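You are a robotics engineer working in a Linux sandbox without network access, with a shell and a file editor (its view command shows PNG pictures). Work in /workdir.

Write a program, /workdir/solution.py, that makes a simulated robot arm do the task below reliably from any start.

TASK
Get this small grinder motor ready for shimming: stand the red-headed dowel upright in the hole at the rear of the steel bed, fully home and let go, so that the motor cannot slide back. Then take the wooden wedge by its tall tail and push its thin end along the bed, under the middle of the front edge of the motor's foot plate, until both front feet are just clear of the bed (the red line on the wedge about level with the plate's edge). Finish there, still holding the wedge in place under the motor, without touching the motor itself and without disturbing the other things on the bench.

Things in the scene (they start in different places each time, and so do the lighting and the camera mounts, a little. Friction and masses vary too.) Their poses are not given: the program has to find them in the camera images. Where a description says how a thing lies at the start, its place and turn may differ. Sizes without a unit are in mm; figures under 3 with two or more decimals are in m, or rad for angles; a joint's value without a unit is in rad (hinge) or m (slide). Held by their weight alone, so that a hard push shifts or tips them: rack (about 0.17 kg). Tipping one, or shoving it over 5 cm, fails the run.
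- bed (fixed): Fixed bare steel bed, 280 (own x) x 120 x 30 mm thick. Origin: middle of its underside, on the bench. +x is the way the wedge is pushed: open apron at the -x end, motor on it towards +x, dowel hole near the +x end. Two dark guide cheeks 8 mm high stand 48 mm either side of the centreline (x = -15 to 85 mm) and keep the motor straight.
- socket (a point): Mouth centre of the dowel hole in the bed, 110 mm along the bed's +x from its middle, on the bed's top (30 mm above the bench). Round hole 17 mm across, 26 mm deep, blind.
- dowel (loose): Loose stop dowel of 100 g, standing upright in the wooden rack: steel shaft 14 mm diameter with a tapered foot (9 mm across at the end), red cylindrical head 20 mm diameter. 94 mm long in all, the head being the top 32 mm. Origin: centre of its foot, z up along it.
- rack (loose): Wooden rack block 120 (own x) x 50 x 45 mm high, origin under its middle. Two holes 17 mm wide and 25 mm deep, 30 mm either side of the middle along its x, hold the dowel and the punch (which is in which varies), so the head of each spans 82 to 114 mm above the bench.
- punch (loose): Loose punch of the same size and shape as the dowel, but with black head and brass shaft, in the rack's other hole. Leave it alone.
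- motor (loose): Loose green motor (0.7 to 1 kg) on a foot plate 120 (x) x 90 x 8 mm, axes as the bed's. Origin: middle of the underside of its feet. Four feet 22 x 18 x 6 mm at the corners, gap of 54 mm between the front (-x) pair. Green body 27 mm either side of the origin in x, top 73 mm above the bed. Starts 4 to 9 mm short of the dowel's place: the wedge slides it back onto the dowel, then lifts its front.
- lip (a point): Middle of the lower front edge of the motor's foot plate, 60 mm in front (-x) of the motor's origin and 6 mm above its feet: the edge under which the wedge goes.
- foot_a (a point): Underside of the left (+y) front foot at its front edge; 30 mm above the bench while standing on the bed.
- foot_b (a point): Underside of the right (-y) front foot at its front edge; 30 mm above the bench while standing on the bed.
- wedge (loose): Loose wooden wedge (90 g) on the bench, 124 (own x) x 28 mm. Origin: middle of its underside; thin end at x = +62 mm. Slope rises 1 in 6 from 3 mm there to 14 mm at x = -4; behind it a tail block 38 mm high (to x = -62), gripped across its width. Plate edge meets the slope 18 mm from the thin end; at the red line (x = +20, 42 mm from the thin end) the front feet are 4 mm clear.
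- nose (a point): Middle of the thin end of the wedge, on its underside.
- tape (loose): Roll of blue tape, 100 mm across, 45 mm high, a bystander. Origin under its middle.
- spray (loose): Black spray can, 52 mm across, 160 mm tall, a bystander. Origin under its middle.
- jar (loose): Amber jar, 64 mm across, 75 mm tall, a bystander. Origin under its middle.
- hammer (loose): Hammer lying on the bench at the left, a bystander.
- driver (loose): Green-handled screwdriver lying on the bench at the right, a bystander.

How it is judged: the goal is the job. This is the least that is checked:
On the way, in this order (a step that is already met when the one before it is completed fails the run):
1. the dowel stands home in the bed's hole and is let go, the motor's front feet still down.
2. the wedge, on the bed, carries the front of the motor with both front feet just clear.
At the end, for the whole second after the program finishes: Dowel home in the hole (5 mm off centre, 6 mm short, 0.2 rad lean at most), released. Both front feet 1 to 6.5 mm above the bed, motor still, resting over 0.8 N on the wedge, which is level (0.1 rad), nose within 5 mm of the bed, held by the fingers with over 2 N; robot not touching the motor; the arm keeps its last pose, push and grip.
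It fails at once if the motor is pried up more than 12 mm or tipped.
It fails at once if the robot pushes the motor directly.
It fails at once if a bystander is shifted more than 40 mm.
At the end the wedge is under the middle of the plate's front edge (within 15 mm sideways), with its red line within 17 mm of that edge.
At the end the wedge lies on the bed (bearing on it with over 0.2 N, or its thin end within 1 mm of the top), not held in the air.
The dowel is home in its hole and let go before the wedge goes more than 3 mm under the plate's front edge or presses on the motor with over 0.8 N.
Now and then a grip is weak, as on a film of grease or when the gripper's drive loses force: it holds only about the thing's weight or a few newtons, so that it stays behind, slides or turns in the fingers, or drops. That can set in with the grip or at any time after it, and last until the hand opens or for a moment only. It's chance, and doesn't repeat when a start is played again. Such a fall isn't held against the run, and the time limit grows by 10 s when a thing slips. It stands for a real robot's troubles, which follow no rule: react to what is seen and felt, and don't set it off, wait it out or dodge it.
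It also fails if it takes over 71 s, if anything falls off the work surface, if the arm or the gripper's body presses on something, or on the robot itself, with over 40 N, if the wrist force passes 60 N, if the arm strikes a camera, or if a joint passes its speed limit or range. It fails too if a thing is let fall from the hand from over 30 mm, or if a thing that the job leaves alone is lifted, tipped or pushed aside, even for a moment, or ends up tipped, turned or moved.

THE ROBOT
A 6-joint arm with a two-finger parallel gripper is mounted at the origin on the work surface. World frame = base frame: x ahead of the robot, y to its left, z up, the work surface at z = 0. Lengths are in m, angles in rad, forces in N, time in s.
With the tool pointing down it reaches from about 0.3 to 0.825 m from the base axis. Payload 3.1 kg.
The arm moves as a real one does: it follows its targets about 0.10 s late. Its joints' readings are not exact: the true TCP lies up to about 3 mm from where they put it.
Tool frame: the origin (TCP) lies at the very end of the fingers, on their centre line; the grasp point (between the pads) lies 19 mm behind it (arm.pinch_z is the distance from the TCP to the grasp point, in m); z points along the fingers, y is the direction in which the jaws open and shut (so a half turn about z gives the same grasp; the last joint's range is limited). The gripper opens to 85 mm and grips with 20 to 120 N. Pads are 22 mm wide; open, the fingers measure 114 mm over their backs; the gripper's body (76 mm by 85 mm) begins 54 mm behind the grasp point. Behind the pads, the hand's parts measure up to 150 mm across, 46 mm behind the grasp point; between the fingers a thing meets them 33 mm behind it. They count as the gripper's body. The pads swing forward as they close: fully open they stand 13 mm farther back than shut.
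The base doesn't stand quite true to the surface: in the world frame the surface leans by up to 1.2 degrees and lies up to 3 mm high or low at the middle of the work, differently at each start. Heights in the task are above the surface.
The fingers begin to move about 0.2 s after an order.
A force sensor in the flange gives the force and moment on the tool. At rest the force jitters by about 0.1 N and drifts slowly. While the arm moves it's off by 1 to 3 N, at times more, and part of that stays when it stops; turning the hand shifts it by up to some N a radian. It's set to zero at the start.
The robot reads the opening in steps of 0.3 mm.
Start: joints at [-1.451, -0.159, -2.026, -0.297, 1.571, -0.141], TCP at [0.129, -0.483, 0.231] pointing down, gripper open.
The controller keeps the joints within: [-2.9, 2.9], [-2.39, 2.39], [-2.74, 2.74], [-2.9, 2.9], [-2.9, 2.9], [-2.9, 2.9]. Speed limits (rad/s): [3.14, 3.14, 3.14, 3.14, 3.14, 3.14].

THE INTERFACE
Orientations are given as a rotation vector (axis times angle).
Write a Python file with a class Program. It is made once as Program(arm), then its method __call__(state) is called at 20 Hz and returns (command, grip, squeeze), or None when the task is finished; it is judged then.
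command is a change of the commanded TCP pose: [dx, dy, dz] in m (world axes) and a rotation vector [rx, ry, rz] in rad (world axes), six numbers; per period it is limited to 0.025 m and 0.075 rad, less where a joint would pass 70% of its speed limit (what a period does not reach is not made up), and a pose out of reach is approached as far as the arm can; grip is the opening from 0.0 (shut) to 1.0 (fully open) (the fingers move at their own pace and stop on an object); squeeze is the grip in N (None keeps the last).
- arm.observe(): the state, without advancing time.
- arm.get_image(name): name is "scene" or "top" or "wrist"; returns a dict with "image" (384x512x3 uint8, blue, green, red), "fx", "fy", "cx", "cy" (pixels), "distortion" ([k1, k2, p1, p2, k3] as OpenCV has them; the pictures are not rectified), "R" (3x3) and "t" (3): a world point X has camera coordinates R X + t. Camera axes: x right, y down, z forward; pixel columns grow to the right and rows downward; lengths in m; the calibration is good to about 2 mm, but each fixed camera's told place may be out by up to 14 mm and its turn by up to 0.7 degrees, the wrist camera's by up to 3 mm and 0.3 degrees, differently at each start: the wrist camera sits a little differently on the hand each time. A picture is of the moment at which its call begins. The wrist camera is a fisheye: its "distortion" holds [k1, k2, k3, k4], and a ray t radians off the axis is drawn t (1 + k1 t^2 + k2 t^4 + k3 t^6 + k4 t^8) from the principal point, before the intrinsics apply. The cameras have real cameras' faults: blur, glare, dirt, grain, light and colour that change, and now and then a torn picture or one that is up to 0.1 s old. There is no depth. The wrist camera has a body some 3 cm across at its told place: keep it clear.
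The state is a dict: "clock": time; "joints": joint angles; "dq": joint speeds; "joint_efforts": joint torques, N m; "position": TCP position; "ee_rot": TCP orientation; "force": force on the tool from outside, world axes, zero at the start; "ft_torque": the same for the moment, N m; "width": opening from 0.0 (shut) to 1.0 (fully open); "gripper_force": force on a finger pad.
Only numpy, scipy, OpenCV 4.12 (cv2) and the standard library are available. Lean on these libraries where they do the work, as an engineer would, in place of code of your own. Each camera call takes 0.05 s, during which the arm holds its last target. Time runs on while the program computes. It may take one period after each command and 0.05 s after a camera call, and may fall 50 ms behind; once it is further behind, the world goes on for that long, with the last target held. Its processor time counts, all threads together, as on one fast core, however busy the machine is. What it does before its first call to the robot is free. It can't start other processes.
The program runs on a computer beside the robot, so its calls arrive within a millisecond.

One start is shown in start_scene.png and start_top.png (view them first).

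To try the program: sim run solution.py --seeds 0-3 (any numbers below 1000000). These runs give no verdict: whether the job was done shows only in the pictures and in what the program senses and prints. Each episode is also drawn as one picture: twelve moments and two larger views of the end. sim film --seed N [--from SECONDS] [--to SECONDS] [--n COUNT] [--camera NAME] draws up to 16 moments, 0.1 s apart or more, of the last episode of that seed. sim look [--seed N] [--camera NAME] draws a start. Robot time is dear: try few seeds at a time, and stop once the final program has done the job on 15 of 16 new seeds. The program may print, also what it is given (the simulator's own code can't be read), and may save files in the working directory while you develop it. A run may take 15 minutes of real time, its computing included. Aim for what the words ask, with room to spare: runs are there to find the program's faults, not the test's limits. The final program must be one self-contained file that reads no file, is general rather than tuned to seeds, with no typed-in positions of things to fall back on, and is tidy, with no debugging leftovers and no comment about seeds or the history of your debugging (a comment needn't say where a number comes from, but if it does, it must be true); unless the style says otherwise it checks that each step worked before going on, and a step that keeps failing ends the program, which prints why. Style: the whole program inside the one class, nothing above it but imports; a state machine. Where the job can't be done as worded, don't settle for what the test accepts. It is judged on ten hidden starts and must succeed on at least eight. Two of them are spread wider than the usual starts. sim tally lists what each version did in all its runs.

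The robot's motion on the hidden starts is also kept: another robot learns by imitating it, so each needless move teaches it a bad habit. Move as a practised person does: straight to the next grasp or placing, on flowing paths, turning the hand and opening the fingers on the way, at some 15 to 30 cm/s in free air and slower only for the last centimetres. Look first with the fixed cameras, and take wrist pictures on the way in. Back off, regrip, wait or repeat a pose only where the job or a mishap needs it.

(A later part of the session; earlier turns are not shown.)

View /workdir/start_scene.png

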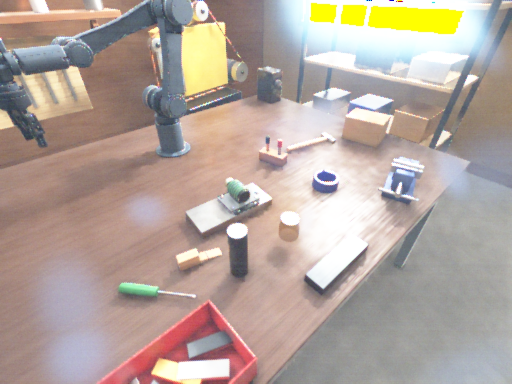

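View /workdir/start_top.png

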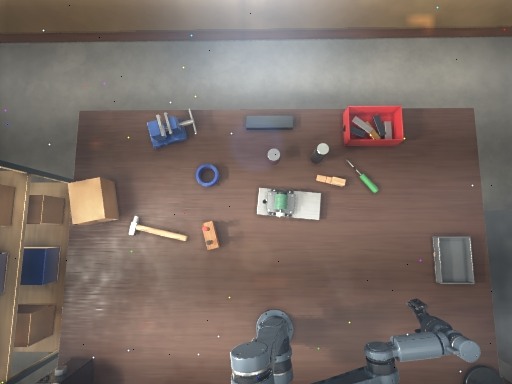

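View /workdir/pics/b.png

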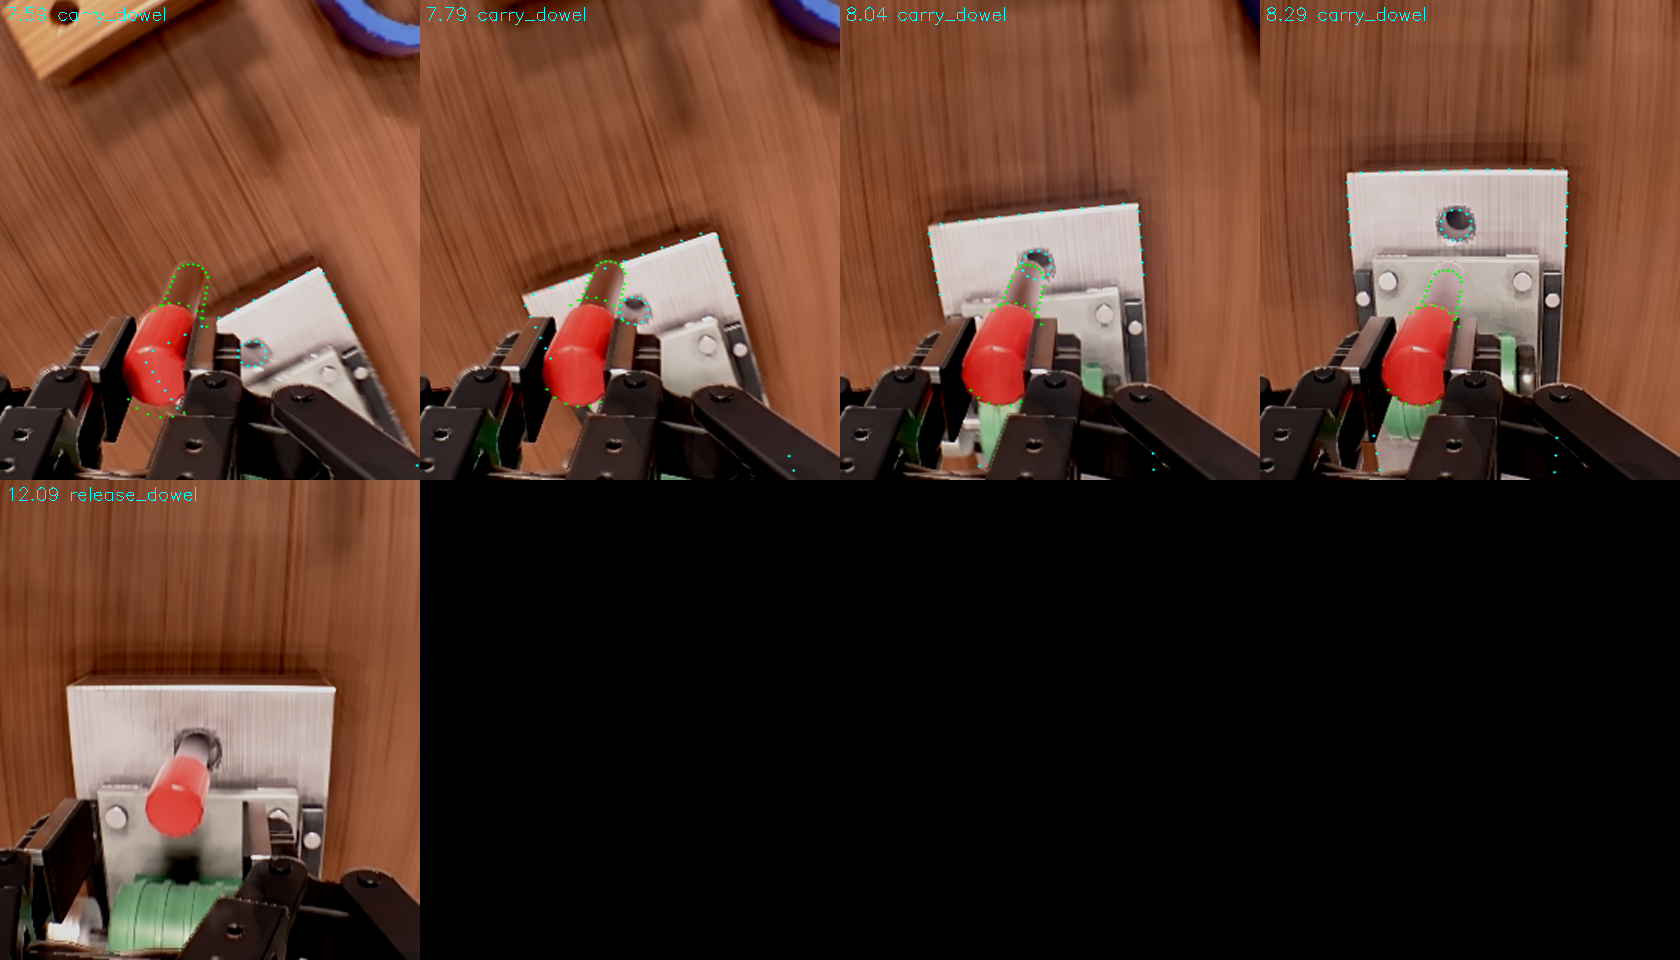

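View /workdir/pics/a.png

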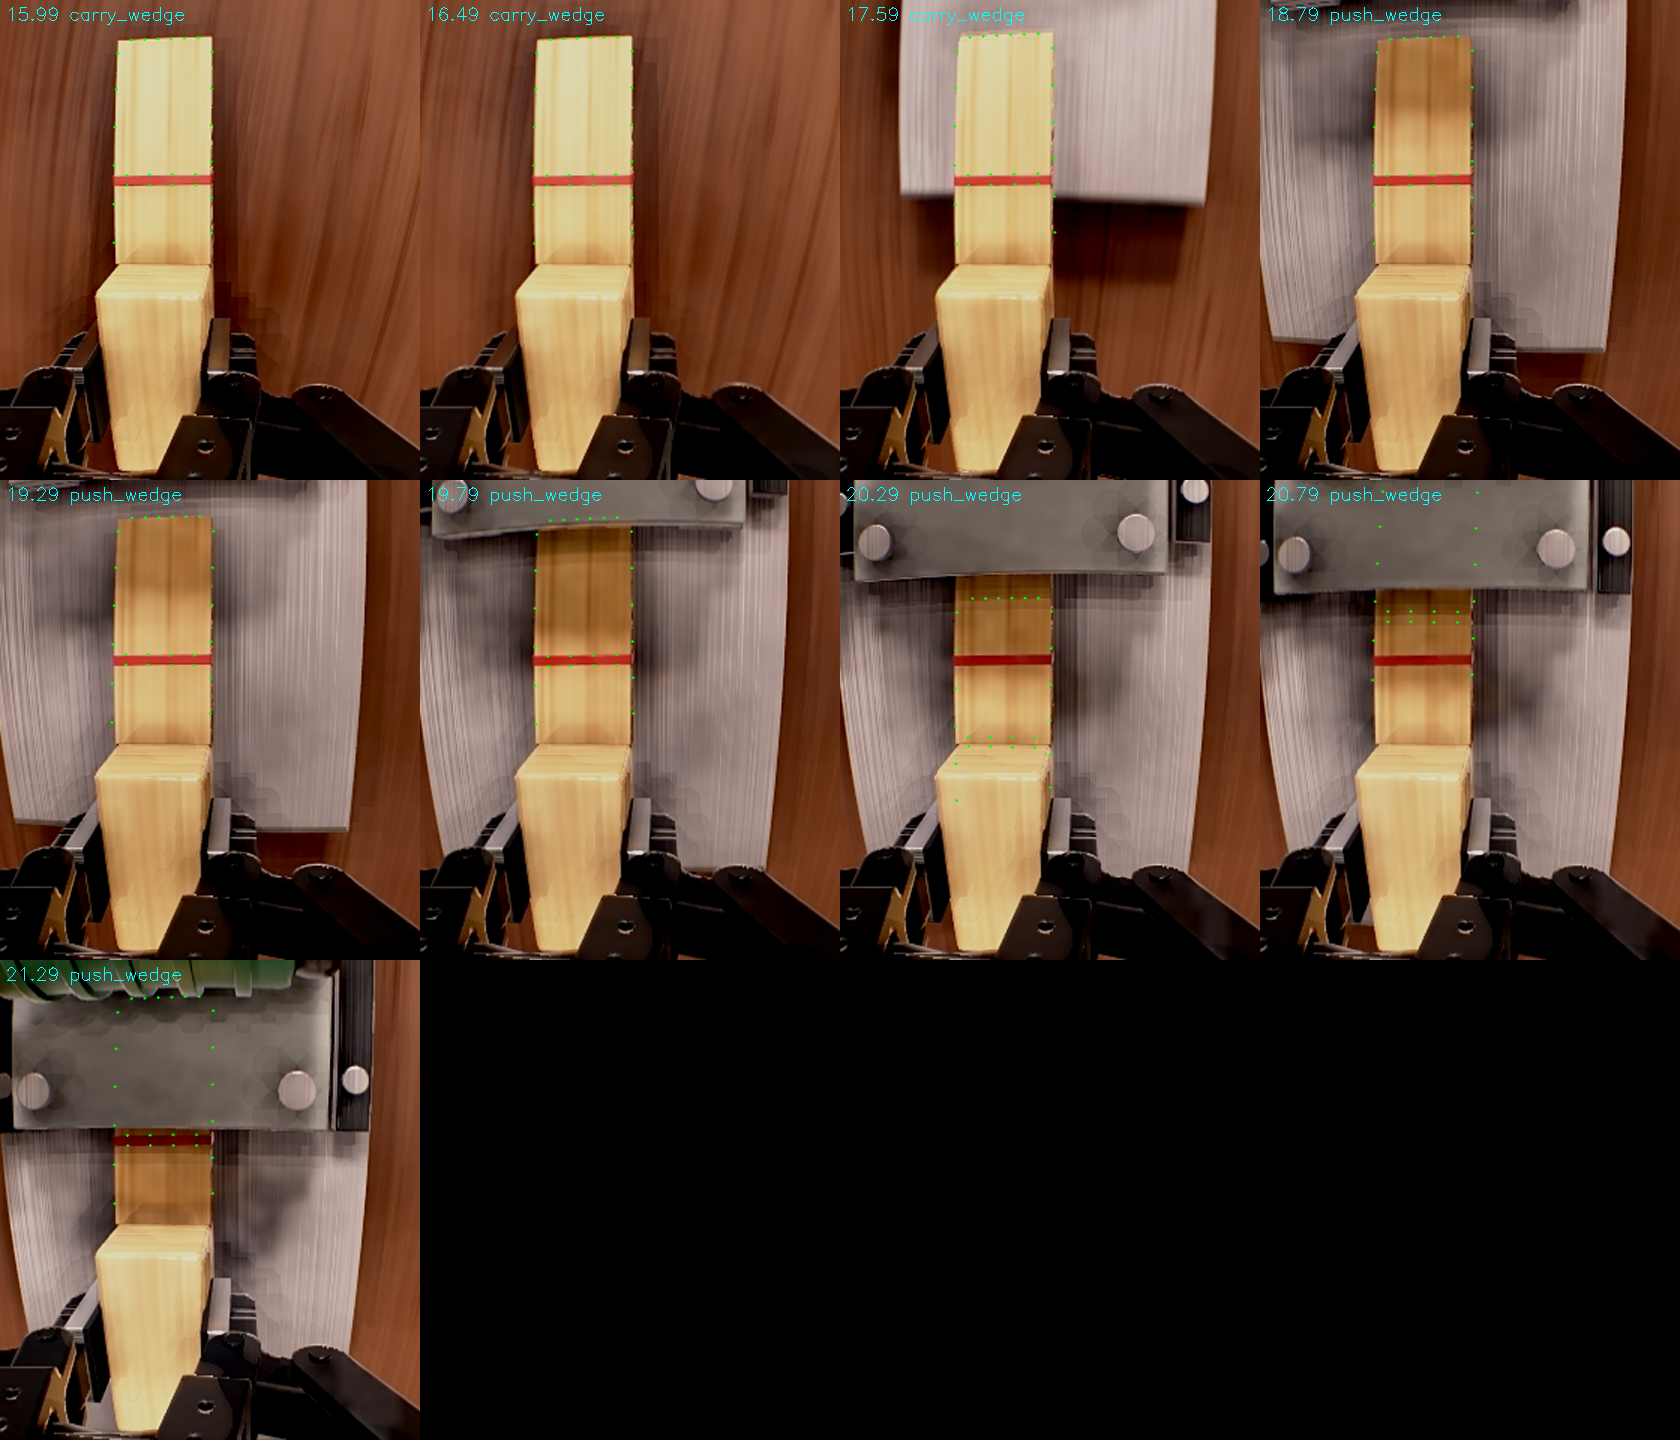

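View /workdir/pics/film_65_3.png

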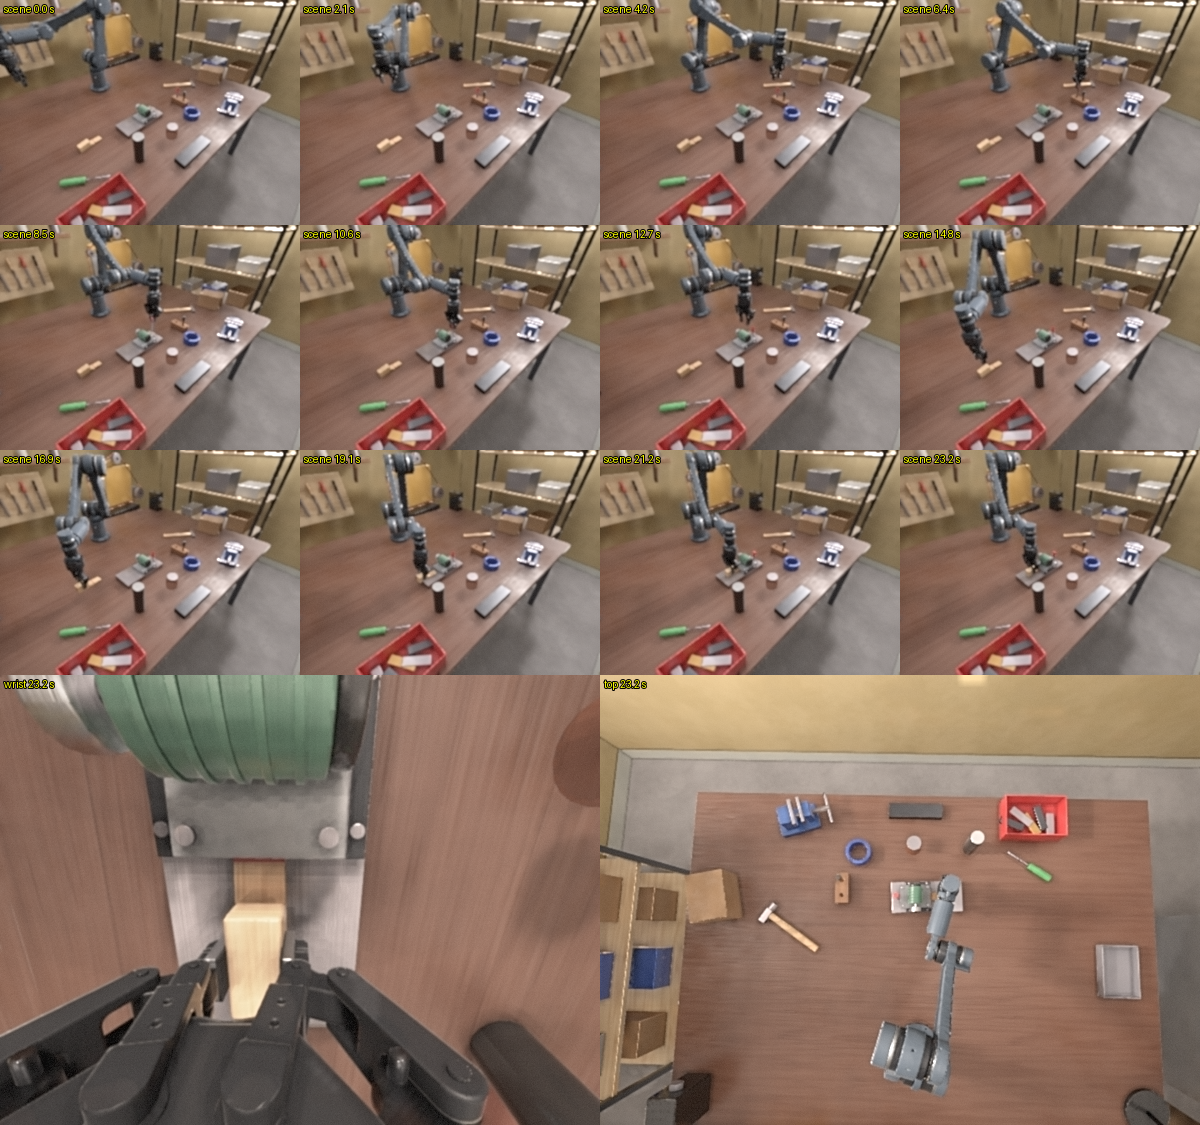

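```bash
cd /workdir; cat > dev/idn.py <<'E'
import pickle,numpy as np
from scipy.spatial.transform import Rotation as Ro
from scipy.optimize import least_squares
np.set_printoptions(precision=4,suppress=True,linewidth=200)
L=[pickle.load(open(f'd/c{s}.pkl','rb'))[0] for s in (0,18,21,9)]+[pickle.load(open('d/r3.pkl','rb'))[0]]
# kinematics
A=[l for g in L for l in g[::5]];Q=np.array([l['joints'] for l in A]);P=np.array([l['position'] for l in A]);R=Ro.from_rotvec([l['ee_rot'] for l in A])
print(Q[0],R[0].as_matrix())
for s2 in(1,-1):
 for s3 in (1,-1):
  for s4 in (1,-1):
    t=s2*Q[:,1]+s3*Q[:,2]+s4*Q[:,3]; print(s2,s3,s4,t.mean().round(3),t.std().round(3))
rad=P[:,0]*np.cos(Q[:,0])+P[:,1]*np.sin(Q[:,0]);lat=-P[:,0]*np.sin(Q[:,0])+P[:,1]*np.cos(Q[:,0])
a=Q[:,1];b=a-Q[:,2];c=b+Q[:,3]
X=np.c_[np.sin(a),np.cos(a),np.sin(b),np.cos(b),np.cos(c),a*0+1]
for y in(rad,P[:,2]):
    w=np.linalg.lstsq(X,y,rcond=None)[0];print(w,(X@w-y).std())
X=np.c_[np.cos(Q[:,4]),a*0+1];w=np.linalg.lstsq(X,lat,rcond=None)[0];print(w,(X@w-lat).std())
for g in L[:4]:
    e=np.array([l['position']-l['cmd'] for l in g[1:]]);v=np.array([abs(l['dq']).max() for l in g[1:]])
    print(g[0]['position'],g[0]['position']-[.129,-.483,.231],'still',-np.median(e[(v<.02)&(np.arange(len(v))>20)],0),g[0]['joints']-[-1.451, -0.159, -2.026, -0.297, 1.571, -0.141])
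print(L[4][0]['position']-[.129,-.483,.231],L[4][0]['joints']-[-1.451, -0.159, -2.026, -0.297, 1.571, -0.141])
print(np.array([pickle.load(open(f'd/s{s}.pkl','rb'))['st']['joints']-[-1.451, -0.159, -2.026, -0.297, 1.571, -0.141] for s in range(12)]))
E
python3 dev/idn.py
```

```text
[-1.4499 -0.1585 -2.0329 -0.2893  1.5733 -0.141 ] [[ 0.2589 -0.9659  0.0008]
 [-0.9658 -0.2588  0.0145]
 [-0.0138 -0.0045 -0.9999]]
1 1 1 -2.249 0.516
1 1 -1 -1.25 0.731
1 -1 1 1.568 0.009
1 -1 -1 2.566 0.403
-1 1 1 -2.566 0.403
-1 1 -1 -1.568 0.009
-1 -1 1 1.25 0.731
-1 -1 -1 2.249 0.516
[ 0.3381  0.      0.3565 -0.0001  0.2321  0.2075] 8.731874914921334e-06
[ 0.0001  0.3382 -0.001   0.3569  0.2083  0.0027] 2.6516145278109087e-05
[-0.2325  0.0703] 4.794795607105824e-17
[ 0.1296 -0.4789  0.226 ] [ 0.0006  0.0041 -0.005 ] still [ 0.0002  0.0033 -0.0056] [ 0.0011  0.0005 -0.0069  0.0077  0.0023 -0.    ]
[ 0.1315 -0.4784  0.226 ] [ 0.0025  0.0046 -0.005 ] still [ 0.0037 -0.0014 -0.0041] [ 0.0046  0.0005 -0.0069  0.0077  0.0034  0.    ]
[ 0.1255 -0.4797  0.226 ] [-0.0035  0.0033 -0.005 ] still [-0.0032  0.0014 -0.0052] [-0.0046  0.0005 -0.0069  0.0077 -0.0037  0.    ]
[ 0.1263 -0.4818  0.2295] [-0.0027  0.0012 -0.0015] still [-0.0026  0.0014 -0.002 ] [-0.0046  0.0005 -0.0004  0.0079 -0.0009  0.    ]
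[ 0.0025  0.0046 -0.005 ] [ 0.0046  0.0005 -0.0069  0.0077  0.0034 -0.    ]
[[ 0.0011  0.0005 -0.0069  0.0077  0.0023 -0.    ]
 [-0.0046  0.0005 -0.0069  0.0077 -0.0011  0.    ]
 [ 0.0022  0.0005 -0.0069  0.0077  0.0024  0.    ]
 [ 0.0046  0.0005 -0.0069  0.0077  0.0034 -0.    ]
 [-0.0036  0.0005 -0.0004  0.0079  0.0026 -0.    ]
 [ 0.0018  0.0005 -0.0069  0.0077  0.0025 -0.    ]
 [-0.0031  0.0005 -0.0004  0.0079  0.0023  0.    ]
 [ 0.0046  0.0005 -0.0069  0.0077  0.0031 -0.    ]
 [-0.0021  0.0005 -0.0005  0.0079  0.0029  0.    ]
 [-0.0046  0.0005 -0.0004  0.0079 -0.0009  0.    ]
 [-0.0034  0.0005 -0.0069  0.0077  0.0025 -0.    ]
 [ 0.0011  0.0005 -0.0069  0.0077  0.0021  0.    ]]
```

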